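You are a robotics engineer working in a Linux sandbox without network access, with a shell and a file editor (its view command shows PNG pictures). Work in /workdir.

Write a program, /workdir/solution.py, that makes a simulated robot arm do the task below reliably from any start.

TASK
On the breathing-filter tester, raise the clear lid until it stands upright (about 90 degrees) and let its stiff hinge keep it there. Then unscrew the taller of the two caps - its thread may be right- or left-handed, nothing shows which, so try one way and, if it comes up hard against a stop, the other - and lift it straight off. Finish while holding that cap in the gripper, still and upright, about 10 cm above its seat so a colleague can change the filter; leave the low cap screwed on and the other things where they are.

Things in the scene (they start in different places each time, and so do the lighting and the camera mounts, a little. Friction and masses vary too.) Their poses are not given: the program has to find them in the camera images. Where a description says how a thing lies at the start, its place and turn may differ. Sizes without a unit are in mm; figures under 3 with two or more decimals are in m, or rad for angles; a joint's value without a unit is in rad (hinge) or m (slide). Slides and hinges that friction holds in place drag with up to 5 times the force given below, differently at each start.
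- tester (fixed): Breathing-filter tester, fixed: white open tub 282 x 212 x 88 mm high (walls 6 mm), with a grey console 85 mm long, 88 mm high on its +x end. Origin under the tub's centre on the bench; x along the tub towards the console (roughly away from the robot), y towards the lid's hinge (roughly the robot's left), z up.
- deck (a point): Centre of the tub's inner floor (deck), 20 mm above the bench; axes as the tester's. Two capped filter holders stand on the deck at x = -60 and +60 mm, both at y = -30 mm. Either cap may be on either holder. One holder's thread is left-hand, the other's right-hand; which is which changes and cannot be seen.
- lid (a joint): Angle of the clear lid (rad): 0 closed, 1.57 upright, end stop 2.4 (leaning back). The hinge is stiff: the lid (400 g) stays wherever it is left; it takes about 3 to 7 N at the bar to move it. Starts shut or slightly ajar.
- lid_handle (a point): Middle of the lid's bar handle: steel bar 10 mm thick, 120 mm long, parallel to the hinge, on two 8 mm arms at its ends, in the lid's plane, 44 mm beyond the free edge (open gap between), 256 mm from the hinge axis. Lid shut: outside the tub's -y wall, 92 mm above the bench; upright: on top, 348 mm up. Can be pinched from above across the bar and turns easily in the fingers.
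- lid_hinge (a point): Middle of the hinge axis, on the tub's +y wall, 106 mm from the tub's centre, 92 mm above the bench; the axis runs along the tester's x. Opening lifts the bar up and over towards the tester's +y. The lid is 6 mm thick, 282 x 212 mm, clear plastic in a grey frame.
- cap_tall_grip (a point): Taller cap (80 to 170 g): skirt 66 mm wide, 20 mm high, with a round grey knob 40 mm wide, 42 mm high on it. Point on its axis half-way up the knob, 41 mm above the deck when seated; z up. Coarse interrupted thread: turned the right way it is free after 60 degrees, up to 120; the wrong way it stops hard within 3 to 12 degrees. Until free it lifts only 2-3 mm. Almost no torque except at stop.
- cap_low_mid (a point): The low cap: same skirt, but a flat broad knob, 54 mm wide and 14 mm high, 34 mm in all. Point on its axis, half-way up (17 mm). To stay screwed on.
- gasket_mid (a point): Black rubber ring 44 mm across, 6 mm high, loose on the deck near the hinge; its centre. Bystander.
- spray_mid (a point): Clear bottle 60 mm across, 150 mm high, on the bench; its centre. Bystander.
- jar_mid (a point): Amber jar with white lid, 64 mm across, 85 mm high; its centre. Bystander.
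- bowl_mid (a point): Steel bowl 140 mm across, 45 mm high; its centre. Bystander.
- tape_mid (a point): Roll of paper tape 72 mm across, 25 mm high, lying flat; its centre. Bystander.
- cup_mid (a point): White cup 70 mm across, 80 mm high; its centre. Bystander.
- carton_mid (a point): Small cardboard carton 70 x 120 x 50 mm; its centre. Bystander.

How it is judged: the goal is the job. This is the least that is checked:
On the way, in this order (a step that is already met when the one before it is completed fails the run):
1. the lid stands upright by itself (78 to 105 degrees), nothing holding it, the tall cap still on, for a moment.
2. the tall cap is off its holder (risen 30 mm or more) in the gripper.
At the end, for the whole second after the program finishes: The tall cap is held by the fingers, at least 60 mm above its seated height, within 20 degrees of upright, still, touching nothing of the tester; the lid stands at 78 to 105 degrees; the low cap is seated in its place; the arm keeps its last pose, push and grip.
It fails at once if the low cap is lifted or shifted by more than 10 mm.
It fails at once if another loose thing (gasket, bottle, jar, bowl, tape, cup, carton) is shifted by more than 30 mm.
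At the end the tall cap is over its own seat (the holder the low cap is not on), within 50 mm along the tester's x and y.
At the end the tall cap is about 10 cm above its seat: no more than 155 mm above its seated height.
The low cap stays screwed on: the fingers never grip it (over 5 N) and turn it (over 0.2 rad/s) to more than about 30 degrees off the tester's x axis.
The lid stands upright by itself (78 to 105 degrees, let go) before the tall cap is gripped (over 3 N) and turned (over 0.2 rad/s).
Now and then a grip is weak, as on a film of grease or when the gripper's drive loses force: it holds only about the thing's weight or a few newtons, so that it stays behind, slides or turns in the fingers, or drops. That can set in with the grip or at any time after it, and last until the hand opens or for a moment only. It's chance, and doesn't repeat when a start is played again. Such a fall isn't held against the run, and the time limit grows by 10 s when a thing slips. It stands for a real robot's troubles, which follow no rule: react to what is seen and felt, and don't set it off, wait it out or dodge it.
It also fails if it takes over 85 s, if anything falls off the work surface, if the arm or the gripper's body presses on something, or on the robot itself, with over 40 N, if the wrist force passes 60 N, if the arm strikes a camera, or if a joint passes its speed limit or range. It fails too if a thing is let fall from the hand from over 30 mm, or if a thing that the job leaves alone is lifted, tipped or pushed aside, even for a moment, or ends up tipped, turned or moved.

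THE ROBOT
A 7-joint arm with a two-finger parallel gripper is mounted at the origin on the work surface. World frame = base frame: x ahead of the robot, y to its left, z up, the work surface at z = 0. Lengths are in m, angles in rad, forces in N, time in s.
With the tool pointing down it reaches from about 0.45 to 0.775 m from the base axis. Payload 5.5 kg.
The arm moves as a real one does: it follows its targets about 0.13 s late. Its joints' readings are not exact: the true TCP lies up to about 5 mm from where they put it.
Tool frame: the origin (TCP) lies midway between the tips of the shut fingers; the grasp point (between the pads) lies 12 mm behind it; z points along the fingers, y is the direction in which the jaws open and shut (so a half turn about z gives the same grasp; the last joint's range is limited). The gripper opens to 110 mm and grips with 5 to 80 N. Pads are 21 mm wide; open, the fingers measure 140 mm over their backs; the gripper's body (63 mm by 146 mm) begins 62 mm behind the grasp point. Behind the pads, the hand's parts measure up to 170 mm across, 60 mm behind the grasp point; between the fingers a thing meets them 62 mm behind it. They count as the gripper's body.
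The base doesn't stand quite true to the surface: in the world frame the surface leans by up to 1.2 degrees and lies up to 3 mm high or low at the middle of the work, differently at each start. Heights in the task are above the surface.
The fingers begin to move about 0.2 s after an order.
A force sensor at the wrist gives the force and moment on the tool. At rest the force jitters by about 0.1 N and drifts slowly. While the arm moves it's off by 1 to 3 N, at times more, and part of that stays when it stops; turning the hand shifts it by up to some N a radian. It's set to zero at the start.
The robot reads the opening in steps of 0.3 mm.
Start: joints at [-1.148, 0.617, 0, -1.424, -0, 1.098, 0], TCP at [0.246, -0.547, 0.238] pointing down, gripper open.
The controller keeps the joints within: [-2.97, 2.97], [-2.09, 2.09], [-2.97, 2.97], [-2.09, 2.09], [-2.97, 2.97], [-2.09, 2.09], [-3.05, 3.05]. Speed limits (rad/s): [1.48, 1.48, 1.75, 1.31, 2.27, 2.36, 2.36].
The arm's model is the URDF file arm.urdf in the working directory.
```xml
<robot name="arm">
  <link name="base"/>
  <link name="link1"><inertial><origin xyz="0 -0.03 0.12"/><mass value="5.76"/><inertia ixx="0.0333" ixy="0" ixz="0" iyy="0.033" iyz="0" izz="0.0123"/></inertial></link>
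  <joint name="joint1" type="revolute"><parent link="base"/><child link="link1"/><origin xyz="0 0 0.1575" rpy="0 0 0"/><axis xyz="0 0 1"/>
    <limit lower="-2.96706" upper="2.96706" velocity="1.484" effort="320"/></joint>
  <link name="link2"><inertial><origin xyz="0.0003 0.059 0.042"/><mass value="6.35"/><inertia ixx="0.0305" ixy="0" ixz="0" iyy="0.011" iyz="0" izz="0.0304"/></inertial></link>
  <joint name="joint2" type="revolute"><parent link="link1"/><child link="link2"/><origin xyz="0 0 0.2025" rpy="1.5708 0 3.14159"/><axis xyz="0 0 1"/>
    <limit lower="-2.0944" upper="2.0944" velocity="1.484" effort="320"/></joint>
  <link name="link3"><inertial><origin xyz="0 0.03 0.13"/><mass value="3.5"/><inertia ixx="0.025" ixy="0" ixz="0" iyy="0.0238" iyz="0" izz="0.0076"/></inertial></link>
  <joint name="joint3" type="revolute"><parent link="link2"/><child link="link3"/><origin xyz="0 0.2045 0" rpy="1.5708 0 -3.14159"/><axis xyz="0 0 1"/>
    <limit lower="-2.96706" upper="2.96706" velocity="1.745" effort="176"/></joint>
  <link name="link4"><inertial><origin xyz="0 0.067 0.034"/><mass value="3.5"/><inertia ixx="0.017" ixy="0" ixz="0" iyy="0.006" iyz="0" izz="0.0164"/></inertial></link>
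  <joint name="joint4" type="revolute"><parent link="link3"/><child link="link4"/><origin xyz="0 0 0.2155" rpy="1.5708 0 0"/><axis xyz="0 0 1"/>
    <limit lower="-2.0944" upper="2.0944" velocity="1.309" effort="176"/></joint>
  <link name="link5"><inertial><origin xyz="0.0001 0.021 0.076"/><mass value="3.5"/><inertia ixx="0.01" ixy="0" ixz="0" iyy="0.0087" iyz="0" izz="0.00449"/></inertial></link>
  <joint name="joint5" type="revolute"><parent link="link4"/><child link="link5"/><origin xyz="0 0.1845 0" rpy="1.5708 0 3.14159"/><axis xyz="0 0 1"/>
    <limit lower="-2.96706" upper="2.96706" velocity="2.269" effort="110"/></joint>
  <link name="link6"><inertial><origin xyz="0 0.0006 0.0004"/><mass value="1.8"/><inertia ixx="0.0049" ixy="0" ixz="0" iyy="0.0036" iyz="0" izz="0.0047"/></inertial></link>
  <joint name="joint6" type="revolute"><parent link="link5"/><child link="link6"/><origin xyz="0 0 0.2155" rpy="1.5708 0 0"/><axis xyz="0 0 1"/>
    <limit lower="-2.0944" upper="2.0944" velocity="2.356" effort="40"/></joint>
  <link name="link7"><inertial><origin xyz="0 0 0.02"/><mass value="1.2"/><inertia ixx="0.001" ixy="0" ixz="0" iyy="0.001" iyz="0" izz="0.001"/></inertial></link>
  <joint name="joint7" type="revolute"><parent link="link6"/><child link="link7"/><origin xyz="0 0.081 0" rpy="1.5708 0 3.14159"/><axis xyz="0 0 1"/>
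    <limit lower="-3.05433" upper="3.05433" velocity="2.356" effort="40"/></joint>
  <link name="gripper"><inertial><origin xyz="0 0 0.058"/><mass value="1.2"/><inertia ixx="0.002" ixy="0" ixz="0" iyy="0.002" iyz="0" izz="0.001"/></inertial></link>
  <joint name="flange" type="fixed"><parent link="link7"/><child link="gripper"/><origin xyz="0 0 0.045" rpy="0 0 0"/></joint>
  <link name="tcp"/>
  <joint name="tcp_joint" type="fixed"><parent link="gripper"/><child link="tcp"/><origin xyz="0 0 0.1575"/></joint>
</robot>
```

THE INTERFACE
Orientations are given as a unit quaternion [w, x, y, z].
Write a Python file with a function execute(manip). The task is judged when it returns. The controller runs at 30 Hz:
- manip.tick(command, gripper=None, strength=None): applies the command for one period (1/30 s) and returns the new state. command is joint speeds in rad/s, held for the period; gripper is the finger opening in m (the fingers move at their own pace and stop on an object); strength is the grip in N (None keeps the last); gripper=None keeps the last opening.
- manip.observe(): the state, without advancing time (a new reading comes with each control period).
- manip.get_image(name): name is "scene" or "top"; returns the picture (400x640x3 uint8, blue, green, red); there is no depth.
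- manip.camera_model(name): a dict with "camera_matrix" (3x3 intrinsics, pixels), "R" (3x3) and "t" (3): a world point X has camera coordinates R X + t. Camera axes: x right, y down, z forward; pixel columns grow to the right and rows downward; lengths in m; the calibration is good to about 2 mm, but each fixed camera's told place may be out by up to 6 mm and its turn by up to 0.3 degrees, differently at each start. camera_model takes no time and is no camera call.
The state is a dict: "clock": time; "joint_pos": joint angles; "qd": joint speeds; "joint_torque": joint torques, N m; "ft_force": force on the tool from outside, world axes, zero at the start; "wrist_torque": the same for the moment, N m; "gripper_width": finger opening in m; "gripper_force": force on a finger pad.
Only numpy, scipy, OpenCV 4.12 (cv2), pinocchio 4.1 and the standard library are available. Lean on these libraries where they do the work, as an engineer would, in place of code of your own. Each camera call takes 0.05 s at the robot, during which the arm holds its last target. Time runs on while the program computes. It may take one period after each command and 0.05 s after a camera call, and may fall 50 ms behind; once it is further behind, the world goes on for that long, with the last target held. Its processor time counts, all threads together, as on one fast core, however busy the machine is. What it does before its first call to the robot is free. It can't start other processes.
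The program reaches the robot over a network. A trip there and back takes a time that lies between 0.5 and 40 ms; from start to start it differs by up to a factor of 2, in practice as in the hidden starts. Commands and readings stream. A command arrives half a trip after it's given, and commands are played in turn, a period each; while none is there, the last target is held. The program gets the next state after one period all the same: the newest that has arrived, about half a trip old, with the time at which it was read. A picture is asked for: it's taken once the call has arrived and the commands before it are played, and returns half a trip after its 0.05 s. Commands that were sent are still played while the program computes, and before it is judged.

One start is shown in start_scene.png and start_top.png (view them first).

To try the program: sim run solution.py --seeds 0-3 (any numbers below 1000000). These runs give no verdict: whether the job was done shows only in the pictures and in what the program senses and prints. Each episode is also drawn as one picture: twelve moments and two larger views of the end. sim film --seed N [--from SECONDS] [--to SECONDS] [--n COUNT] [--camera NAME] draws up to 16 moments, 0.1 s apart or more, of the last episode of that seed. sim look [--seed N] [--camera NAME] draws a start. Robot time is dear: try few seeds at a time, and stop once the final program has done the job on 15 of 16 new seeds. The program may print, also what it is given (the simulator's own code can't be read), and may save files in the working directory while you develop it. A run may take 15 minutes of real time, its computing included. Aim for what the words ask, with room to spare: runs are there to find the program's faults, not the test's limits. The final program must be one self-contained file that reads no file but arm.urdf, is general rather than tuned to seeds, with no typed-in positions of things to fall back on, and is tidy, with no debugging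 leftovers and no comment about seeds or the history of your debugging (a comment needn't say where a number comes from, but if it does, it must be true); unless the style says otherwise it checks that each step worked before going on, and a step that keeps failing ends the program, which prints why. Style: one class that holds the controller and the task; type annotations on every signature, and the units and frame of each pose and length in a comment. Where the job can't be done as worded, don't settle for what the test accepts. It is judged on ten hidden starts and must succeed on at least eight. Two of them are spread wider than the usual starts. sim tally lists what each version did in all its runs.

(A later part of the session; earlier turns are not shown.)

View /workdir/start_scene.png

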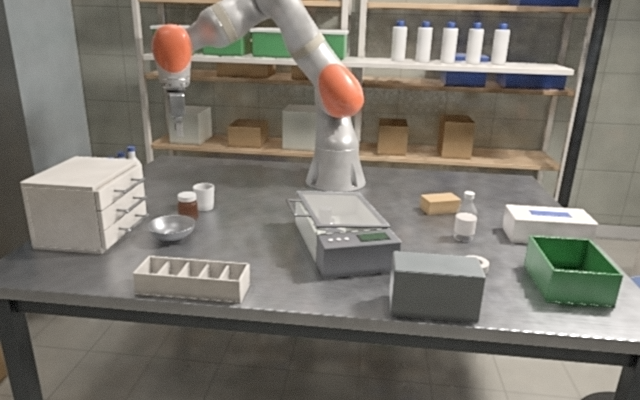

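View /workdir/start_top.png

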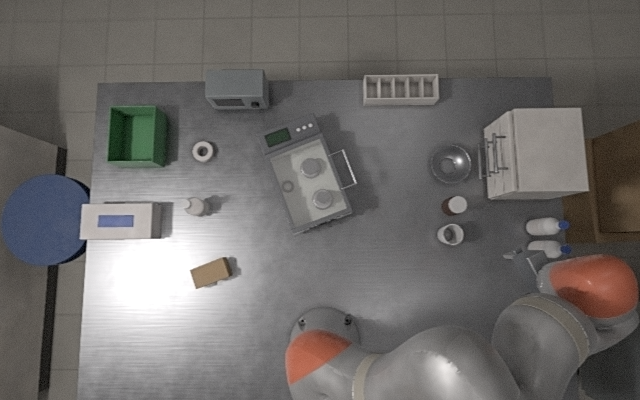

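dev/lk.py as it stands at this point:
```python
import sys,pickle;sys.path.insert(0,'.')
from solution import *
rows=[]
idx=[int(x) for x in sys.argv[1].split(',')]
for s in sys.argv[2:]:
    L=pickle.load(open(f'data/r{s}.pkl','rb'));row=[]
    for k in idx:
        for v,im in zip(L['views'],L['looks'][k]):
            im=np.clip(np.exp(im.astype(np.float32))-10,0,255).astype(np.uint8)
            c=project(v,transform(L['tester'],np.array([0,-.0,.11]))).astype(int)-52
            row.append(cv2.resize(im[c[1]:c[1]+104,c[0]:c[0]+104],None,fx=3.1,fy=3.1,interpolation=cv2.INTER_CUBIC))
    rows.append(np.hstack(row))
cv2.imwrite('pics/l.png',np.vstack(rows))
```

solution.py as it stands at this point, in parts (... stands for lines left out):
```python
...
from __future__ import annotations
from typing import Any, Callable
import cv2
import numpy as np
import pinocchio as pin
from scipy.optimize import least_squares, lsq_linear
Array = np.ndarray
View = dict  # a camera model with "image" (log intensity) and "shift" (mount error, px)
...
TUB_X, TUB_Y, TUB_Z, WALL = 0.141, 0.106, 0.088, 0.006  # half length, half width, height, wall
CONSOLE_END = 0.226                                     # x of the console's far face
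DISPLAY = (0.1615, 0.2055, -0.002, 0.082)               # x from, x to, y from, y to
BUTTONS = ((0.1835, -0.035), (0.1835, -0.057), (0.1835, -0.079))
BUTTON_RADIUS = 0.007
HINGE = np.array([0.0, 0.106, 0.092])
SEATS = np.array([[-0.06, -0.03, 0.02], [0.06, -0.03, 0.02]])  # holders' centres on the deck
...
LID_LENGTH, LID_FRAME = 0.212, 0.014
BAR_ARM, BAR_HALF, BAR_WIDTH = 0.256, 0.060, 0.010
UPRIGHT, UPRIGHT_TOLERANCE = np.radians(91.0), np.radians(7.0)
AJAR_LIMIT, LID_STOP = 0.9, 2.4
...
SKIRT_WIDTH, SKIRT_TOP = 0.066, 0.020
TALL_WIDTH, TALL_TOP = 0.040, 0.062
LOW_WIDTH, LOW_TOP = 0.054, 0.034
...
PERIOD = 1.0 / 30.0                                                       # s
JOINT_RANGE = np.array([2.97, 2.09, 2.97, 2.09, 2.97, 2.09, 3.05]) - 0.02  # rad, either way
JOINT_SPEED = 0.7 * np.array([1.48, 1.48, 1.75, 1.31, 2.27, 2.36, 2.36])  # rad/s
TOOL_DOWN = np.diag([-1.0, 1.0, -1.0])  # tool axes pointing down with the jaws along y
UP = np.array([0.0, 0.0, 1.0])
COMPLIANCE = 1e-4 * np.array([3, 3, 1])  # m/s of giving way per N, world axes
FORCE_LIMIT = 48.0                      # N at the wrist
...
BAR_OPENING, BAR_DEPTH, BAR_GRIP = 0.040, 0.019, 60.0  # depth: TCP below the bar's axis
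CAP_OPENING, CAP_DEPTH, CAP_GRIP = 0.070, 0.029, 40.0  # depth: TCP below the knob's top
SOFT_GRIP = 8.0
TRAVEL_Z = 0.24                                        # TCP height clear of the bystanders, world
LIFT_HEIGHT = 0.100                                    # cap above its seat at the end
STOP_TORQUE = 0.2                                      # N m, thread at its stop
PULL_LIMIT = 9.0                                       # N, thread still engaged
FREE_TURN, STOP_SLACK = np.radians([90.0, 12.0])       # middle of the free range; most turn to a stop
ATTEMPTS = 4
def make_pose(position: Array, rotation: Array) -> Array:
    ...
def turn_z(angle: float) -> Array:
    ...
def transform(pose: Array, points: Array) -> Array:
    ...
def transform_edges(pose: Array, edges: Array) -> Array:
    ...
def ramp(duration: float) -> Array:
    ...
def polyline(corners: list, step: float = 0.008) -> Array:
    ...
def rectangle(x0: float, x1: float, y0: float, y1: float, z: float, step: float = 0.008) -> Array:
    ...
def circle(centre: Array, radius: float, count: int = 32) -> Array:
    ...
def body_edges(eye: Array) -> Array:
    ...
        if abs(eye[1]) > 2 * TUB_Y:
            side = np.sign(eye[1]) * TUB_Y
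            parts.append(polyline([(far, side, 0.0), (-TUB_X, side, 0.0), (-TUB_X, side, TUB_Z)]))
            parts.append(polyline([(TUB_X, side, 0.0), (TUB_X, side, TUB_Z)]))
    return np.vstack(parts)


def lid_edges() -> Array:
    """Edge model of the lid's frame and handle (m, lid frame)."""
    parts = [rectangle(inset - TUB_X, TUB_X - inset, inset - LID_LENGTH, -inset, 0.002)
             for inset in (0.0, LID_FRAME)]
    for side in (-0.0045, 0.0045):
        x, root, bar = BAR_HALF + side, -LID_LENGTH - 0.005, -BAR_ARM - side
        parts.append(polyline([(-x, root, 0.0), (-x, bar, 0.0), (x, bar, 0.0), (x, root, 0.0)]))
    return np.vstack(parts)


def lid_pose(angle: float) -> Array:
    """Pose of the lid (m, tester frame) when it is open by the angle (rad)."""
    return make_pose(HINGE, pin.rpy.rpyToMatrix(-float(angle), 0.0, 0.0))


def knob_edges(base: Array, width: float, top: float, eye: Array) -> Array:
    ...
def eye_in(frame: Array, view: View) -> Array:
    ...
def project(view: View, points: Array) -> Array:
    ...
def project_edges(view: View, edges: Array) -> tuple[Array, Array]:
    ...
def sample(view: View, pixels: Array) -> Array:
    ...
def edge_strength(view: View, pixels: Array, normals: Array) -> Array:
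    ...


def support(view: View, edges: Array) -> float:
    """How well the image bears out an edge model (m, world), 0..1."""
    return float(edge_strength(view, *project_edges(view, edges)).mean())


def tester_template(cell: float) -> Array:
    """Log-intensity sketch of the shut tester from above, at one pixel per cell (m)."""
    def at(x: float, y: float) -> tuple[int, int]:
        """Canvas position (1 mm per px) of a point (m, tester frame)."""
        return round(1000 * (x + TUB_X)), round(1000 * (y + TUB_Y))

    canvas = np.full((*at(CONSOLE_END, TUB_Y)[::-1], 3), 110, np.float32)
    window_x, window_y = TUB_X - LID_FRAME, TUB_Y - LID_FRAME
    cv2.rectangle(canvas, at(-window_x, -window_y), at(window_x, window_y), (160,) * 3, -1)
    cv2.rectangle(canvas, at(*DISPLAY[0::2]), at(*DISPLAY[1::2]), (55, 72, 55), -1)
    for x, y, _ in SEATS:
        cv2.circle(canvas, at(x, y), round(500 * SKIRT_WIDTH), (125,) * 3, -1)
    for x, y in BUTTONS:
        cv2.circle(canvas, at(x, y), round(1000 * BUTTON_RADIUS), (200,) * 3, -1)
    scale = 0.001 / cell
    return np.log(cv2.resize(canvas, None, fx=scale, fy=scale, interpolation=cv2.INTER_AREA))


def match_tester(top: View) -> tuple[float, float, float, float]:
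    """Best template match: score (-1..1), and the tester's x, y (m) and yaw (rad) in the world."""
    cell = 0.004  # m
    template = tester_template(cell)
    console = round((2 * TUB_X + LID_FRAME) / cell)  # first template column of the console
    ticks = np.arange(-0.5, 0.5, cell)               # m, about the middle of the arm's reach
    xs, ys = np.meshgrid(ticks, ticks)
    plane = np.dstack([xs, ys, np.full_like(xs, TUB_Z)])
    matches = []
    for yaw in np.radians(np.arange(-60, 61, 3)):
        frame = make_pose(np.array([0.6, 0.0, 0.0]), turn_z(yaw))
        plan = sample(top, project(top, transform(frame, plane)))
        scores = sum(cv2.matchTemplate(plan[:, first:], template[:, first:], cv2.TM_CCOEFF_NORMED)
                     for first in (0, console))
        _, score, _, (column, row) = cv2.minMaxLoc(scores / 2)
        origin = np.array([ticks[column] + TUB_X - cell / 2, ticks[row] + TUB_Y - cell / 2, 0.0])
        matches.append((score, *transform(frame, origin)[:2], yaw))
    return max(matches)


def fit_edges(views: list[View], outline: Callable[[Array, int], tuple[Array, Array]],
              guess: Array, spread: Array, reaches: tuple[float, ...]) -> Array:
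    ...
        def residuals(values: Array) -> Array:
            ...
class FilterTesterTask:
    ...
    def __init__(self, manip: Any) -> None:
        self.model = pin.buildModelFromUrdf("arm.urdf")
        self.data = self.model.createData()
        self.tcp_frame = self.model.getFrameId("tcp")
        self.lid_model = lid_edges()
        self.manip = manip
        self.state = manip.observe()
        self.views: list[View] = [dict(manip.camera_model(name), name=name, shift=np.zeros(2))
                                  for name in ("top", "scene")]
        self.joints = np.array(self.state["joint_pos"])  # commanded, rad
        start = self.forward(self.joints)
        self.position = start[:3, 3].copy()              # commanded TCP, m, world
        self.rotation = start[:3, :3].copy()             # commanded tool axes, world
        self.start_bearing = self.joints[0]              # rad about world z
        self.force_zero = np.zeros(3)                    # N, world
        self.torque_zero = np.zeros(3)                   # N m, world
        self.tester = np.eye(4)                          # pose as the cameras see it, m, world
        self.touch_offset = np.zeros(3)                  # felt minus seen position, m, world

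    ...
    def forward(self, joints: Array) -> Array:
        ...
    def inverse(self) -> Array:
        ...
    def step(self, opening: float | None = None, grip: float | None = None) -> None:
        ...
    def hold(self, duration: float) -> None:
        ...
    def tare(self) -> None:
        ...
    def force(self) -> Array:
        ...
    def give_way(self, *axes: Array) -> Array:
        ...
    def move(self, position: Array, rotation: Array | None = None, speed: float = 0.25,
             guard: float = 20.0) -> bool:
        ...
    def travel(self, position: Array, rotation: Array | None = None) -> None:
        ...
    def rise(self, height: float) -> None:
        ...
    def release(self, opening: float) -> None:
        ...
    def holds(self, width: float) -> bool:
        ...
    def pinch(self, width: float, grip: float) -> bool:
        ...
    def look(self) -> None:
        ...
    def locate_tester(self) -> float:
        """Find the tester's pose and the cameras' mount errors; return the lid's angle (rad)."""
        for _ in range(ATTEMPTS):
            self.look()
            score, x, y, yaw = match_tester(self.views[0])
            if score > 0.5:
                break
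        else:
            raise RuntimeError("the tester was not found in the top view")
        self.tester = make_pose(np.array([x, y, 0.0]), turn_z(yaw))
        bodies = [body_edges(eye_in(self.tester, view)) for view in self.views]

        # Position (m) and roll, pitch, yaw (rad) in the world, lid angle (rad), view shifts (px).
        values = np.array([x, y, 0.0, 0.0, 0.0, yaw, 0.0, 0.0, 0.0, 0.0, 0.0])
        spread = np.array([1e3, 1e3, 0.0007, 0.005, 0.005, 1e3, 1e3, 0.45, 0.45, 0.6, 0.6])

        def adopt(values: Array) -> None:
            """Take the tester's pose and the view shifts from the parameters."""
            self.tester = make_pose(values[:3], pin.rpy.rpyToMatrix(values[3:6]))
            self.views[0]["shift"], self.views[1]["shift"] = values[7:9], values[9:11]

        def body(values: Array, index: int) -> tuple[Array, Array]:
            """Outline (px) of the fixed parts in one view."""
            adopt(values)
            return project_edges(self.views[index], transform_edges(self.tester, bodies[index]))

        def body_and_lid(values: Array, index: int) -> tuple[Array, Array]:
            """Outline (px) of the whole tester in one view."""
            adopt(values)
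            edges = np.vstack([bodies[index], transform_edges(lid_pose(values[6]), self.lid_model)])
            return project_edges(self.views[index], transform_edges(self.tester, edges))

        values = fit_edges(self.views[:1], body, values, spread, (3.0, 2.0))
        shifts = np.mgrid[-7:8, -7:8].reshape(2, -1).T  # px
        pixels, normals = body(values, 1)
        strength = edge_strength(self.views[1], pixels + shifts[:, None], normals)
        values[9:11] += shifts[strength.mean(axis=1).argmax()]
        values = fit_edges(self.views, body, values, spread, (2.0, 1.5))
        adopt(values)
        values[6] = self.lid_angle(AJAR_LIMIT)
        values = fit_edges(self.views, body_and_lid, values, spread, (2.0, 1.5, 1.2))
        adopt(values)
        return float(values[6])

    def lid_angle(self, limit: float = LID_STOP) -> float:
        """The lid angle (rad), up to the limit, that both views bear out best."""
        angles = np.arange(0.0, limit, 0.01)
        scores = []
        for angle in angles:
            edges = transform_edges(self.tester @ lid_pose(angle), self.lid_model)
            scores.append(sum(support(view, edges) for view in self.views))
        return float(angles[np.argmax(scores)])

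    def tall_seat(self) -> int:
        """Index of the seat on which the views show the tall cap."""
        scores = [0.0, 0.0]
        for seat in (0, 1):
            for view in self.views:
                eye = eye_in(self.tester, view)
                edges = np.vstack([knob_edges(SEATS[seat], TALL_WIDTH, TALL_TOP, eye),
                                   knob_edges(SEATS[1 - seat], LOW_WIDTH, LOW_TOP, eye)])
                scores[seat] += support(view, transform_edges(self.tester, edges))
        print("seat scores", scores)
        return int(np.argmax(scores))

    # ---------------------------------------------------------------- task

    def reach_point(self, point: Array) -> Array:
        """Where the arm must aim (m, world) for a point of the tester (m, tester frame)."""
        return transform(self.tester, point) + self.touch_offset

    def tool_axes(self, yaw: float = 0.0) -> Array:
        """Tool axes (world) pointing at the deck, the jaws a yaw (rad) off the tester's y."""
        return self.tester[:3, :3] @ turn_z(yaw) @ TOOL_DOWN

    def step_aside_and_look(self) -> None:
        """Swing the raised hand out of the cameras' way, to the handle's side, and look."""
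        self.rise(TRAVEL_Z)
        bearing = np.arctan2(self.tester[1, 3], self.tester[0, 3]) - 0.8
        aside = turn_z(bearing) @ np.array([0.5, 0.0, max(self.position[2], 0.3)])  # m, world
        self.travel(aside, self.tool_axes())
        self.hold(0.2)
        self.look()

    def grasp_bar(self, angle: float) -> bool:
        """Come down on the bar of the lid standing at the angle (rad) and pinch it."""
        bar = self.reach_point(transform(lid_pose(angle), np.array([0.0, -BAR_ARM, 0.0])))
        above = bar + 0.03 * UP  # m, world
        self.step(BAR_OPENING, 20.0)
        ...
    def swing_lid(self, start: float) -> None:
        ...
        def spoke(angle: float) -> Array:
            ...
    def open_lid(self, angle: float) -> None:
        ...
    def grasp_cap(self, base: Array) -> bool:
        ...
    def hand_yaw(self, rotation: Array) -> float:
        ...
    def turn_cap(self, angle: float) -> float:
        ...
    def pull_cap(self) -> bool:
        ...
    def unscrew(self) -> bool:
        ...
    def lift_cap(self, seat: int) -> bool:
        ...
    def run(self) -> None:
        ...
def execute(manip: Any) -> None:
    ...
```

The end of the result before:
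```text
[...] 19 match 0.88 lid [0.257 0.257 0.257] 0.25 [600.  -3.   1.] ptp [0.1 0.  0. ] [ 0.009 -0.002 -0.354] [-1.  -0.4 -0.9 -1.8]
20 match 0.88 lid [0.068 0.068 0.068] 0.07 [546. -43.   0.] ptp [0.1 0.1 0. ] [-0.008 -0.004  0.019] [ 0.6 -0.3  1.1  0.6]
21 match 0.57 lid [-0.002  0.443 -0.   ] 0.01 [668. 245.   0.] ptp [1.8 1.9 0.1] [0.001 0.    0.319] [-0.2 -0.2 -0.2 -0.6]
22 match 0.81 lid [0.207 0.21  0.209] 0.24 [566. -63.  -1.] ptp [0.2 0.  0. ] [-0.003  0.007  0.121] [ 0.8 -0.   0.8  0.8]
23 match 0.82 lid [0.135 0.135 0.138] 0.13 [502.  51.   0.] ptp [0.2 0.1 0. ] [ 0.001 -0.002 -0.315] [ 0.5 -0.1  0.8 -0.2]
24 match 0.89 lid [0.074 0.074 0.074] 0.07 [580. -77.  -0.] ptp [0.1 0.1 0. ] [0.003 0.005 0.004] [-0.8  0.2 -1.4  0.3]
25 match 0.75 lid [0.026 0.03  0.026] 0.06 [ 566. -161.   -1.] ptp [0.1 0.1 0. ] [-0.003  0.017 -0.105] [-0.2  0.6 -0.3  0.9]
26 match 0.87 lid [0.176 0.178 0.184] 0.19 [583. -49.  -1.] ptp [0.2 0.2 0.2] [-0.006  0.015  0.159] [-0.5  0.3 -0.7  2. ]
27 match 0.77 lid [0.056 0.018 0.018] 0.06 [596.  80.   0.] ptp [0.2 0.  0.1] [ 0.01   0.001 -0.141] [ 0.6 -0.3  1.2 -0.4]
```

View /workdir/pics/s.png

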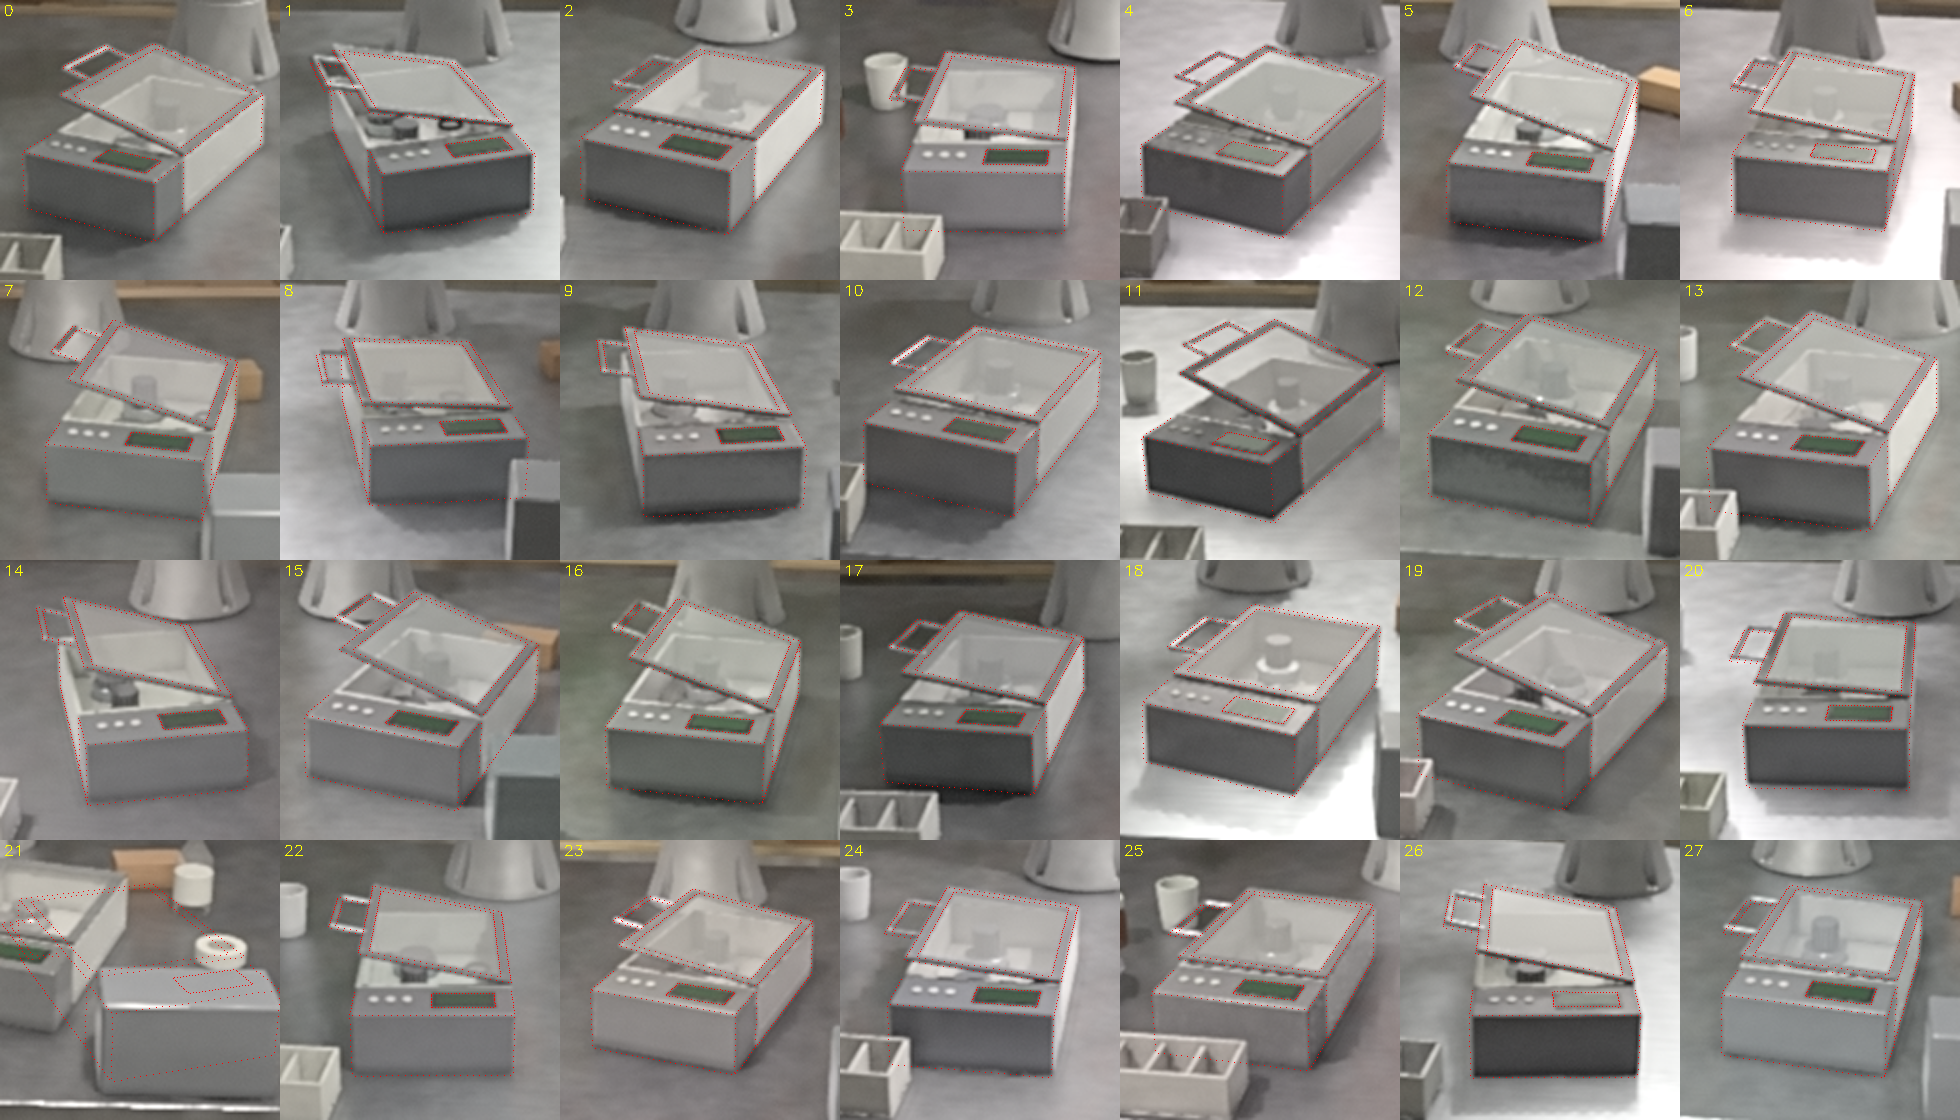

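```bash
cd /workdir; python3 - <<'E'
import pickle,cv2,numpy as np
T=[];S=[]
for i in (21,25,27,1):
    d=pickle.load(open(f'data/s{i}.pkl','rb'))
    T.append(cv2.resize(np.mean(d['top'],0).astype(np.uint8)[40:280,190:430],None,fx=2,fy=2,interpolation=cv2.INTER_CUBIC))
    x={21:280,25:220,27:300,1:275}[i]
    S.append(cv2.resize(np.mean(d['scene'],0).astype(np.uint8)[160:280,x-20:x+100],None,fx=4,fy=4,interpolation=cv2.INTER_CUBIC))
cv2.imwrite('pics/t.png',np.vstack([np.hstack(T),np.hstack(S)]))
E
```

View /workdir/pics/t.png

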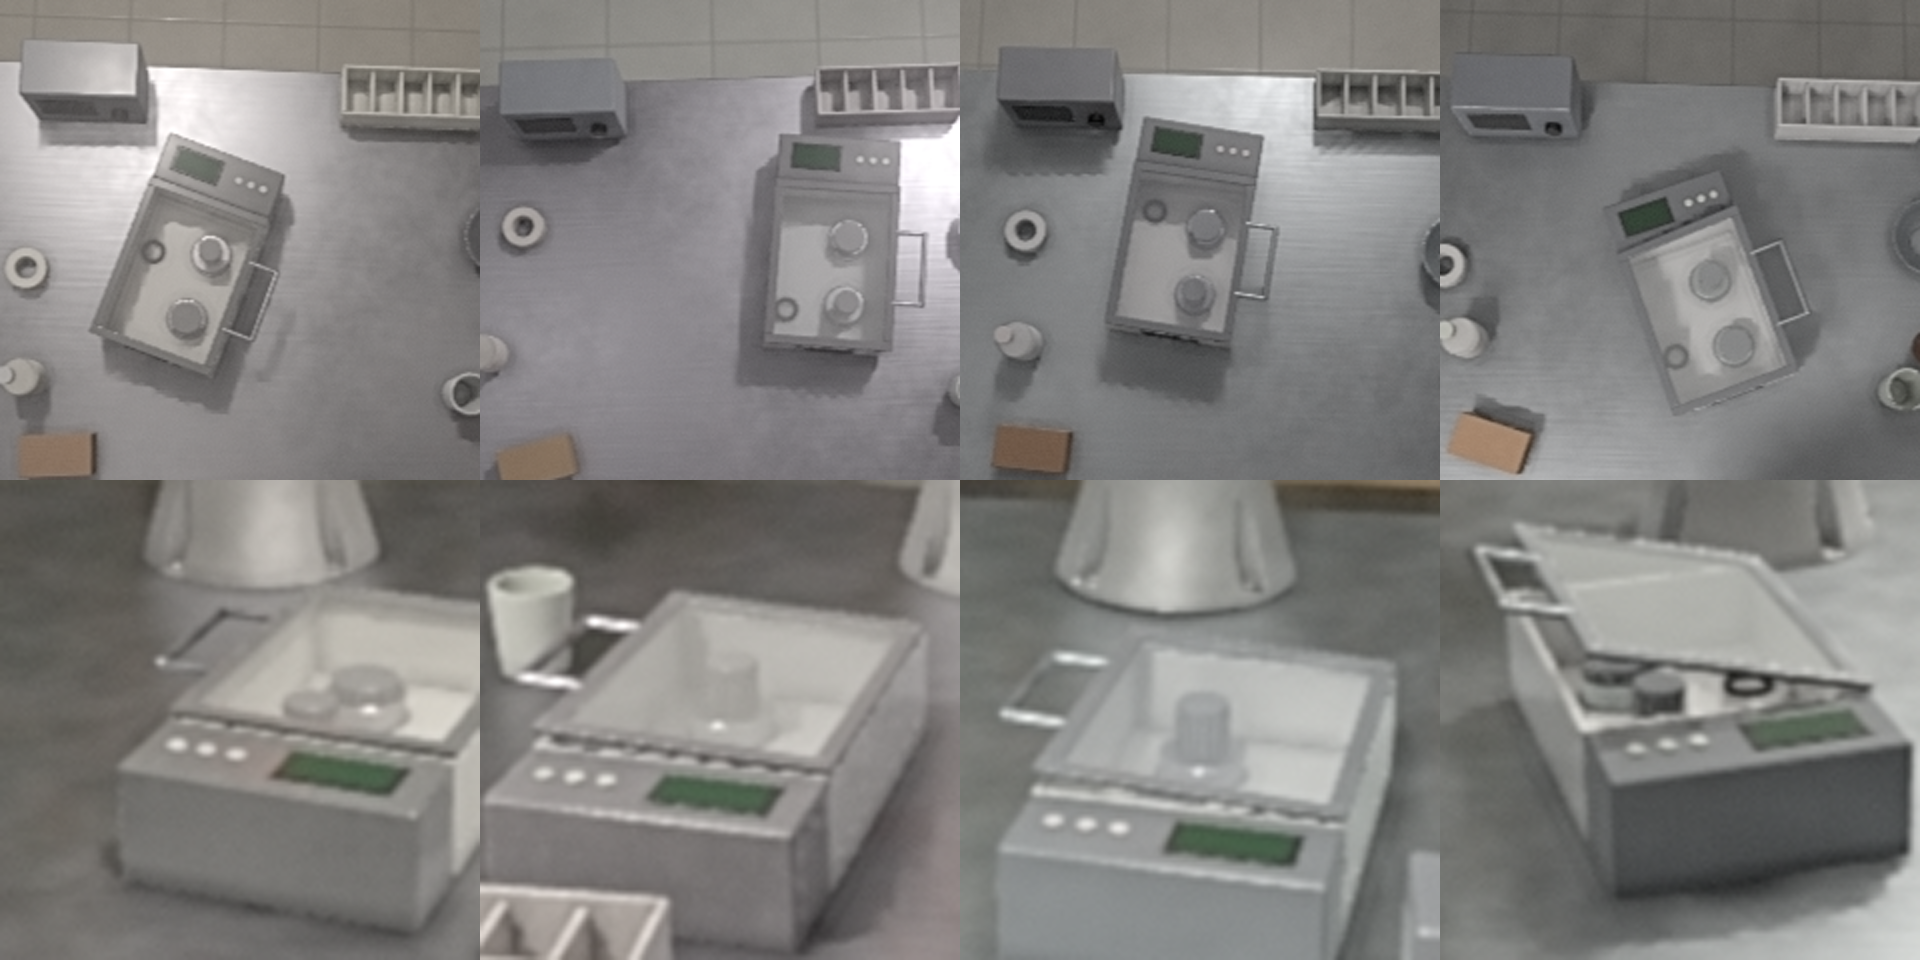

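```bash
cd /workdir; cat > dev/p2.py <<'E'
s=open('solution.py').read()
def rep(a,b):
    global s
    assert s.count(a)==1,a
    s=s.replace(a,b)
def between(a,b,c):
    global s
    i=s.index(a);j=s.index(b,i);s=s[:i]+c+s[j:]
between("def lid_edges","def lid_pose",'''def frame_edges() -> Array:
    """Edge model of the lid's frame (m, lid frame)."""
    return np.vstack([rectangle(inset - TUB_X, TUB_X - inset, inset - LID_LENGTH, -inset, 0.002)
                      for inset in (0.0, LID_FRAME)])


def handle_line() -> Array:
    """Edge model of the handle's centre line (m, lid frame)."""
    root = -LID_LENGTH - 0.005
    return polyline([(-BAR_HALF, root, 0.0), (-BAR_HALF, -BAR_ARM, 0.0),
                     (BAR_HALF, -BAR_ARM, 0.0), (BAR_HALF, root, 0.0)], 0.004)


''')
rep("def tester_template",'''def line_support(view: View, line: Array) -> float:
    """How well the image bears out a thin rod along an edge model (m, world), 0..1."""
    pixels, normals = project_edges(view, line)
    left, middle, right = (sample(view, pixels + side * normals).mean(axis=-1)
                           for side in (-2.5, 0.0, 2.5))
    contrast = np.maximum(np.abs(2 * middle - left - right) - np.abs(left - right), 0.0)
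    return float(np.mean(contrast / (contrast + 0.3)))


def lighting_free(picture: Array) -> Array:
    """Local contrast and greenness of a log-intensity picture."""
    grey = picture.mean(axis=2)
    return np.dstack([grey - cv2.GaussianBlur(grey, (0, 0), 3.0), 3.0 * (picture[..., 1] - grey)])


def tester_template''')
rep("template = tester_template(cell)","template = lighting_free(tester_template(cell))")
rep("plan = sample(top, project(top, transform(frame, plane)))","plan = lighting_free(sample(top, project(top, transform(frame, plane))))")
rep("self.lid_model = lid_edges()","self.lid_frame, self.handle = frame_edges(), handle_line()")
rep("transform_edges(lid_pose(values[6]), self.lid_model)","transform_edges(lid_pose(values[6]), self.lid_frame)")
rep("        return float(values[6])","        return self.lid_angle(AJAR_LIMIT)")
rep("""            edges = transform_edges(self.tester @ lid_pose(angle), self.lid_model)
            scores.append(sum(support(view, edges) for view in self.views))""","""            lid = self.tester @ lid_pose(angle)  # m, world
            frame, handle = transform_edges(lid, self.lid_frame), transform_edges(lid, self.handle)
            scores.append(sum(support(view, frame) + line_support(view, handle)
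                              for view in self.views))""")
rep('''        print("seat scores", scores)
        return int(np.argmax(scores))
''','''        return int(np.argmax(scores))

    def find_cap(self, seat: int) -> Array:
        """Underside (m, tester frame) of the tall cap, on its seat or standing near it."""
        limit_x, limit_y = np.array([TUB_X, TUB_Y]) - WALL - SKIRT_WIDTH / 2
        places = np.array([(x, y, SEATS[seat, 2]) for x in np.arange(-limit_x, limit_x, 0.002)
                           for y in np.arange(-limit_y, limit_y, 0.002)])
        places = places[np.linalg.norm(places - SEATS[1 - seat], axis=1) > LOW_WIDTH]
        top = self.views[0]

        def ring_support(height: float, width: float) -> Array:
            """The top view's support for a ring of this height and width (m) at every place."""
            ring = circle(height * UP, width / 2)
            _, normals = project_edges(top, transform_edges(self.tester, ring))
            pixels = project(top, transform(self.tester, places[:, None] + ring[:, :3]))
            return edge_strength(top, pixels, normals).mean(axis=1)

        scores = ring_support(SKIRT_TOP, SKIRT_WIDTH) + ring_support(TALL_TOP, TALL_WIDTH)
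        best = np.argsort(scores)[-200:]
        eye = eye_in(self.tester, self.views[1])
        for index in best:
            edges = knob_edges(places[index], TALL_WIDTH, TALL_TOP, eye)
            scores[index] += support(self.views[1], transform_edges(self.tester, edges))
        self.dbg = scores.max()
        return places[np.argmax(scores)]
''')
open('solution.py','w').write(s)
E
python3 dev/p2.py; python3 dev/off.py
cat > dev/fc.py <<'E'
import sys,pickle,time;sys.path.insert(0,'.')
from solution import *
np.set_printoptions(precision=3,suppress=True,linewidth=200)
rows=[]
for s in sys.argv[1:]:
    L=pickle.load(open(f'data/r{s}.pkl','rb'));t=FilterTesterTask.__new__(FilterTesterTask);t.tester=L['tester'];t.lid_frame,t.handle=frame_edges(),handle_line();row=[]
    for k in (1,-1):
        t.views=[dict(v,image=im.astype(np.float32)) for v,im in zip(L['views'],L['looks'][k])]
        if k==1: seat=t.tall_seat()
        t0=time.time();p=t.find_cap(seat);print(s,k,seat,p,t.dbg,time.time()-t0,np.degrees(t.lid_angle()))
        for v in t.views:
            im=np.clip(np.exp(v['image'])-10,0,255).astype(np.uint8)
            c=project(v,transform(L['tester'],np.array([0,-.0,.06]))).astype(int)-48
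            im=cv2.resize(im[c[1]:c[1]+96,c[0]:c[0]+96],None,fx=4,fy=4,interpolation=cv2.INTER_CUBIC)
            for x,y in np.round((project(v,transform(t.tester,knob_edges(p,TALL_WIDTH,TALL_TOP,eye_in(t.tester,v))[:,:3]))-c+.5)*4-.5).astype(int): im[y:y+2,x:x+2]=(0,0,255)
            row.append(im)
    rows.append(np.hstack(row))
cv2.imwrite('pics/l.png',np.vstack(rows))
E
python3 dev/fc.py 0 1 2 3
```

View /workdir/pics/s.png

View /workdir/pics/l.png

```text
0 1 0 [-0.062 -0.031  0.02 ] 1.8441277 0.09861326217651367 90.52733163067008
0 -1 0 [-0.034 -0.033  0.02 ] 1.6515334 0.11599612236022949 90.52733163067008
1 1 1 [ 0.06  -0.031  0.02 ] 1.8643413 0.10486698150634766 88.8084582452776
1 -1 1 [ 0.014 -0.037  0.02 ] 1.6968374 0.10296773910522461 88.8084582452776
2 1 0 [-0.016  0.065  0.02 ] 1.7225903 0.08934450149536133 91.67324722093173
2 -1 0 [-0.014  0.065  0.02 ] 1.7298763 0.09997200965881348 91.67324722093173
3 1 1 [ 0.062 -0.029  0.02 ] 1.8126354 0.07388901710510254 92.24620501606255
3 -1 1 [ 0.01  -0.029  0.02 ] 1.8098174 0.07522058486938477 89.95437383553924
multiprocessing.pool.RemoteTraceback: 
"""
Traceback (most recent call last):
  File "/workdir/dev/off.py", line 17, in f
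    e=np.vstack([body_edges(eye_in(t.tester,v)),transform_edges(lid_pose(a),t.lid_model)])
                                                                            ^^^^^^^^^^^
AttributeError: 'FilterTesterTask' object has no attribute 'lid_model'
"""

The above exception was the direct cause of the following exception:

Traceback (most recent call last):
  File "/workdir/dev/off.py", line 23, in <module>
    R=Pool(4).map(f,range(28))
AttributeError: 'FilterTesterTask' object has no attribute 'lid_model'
```

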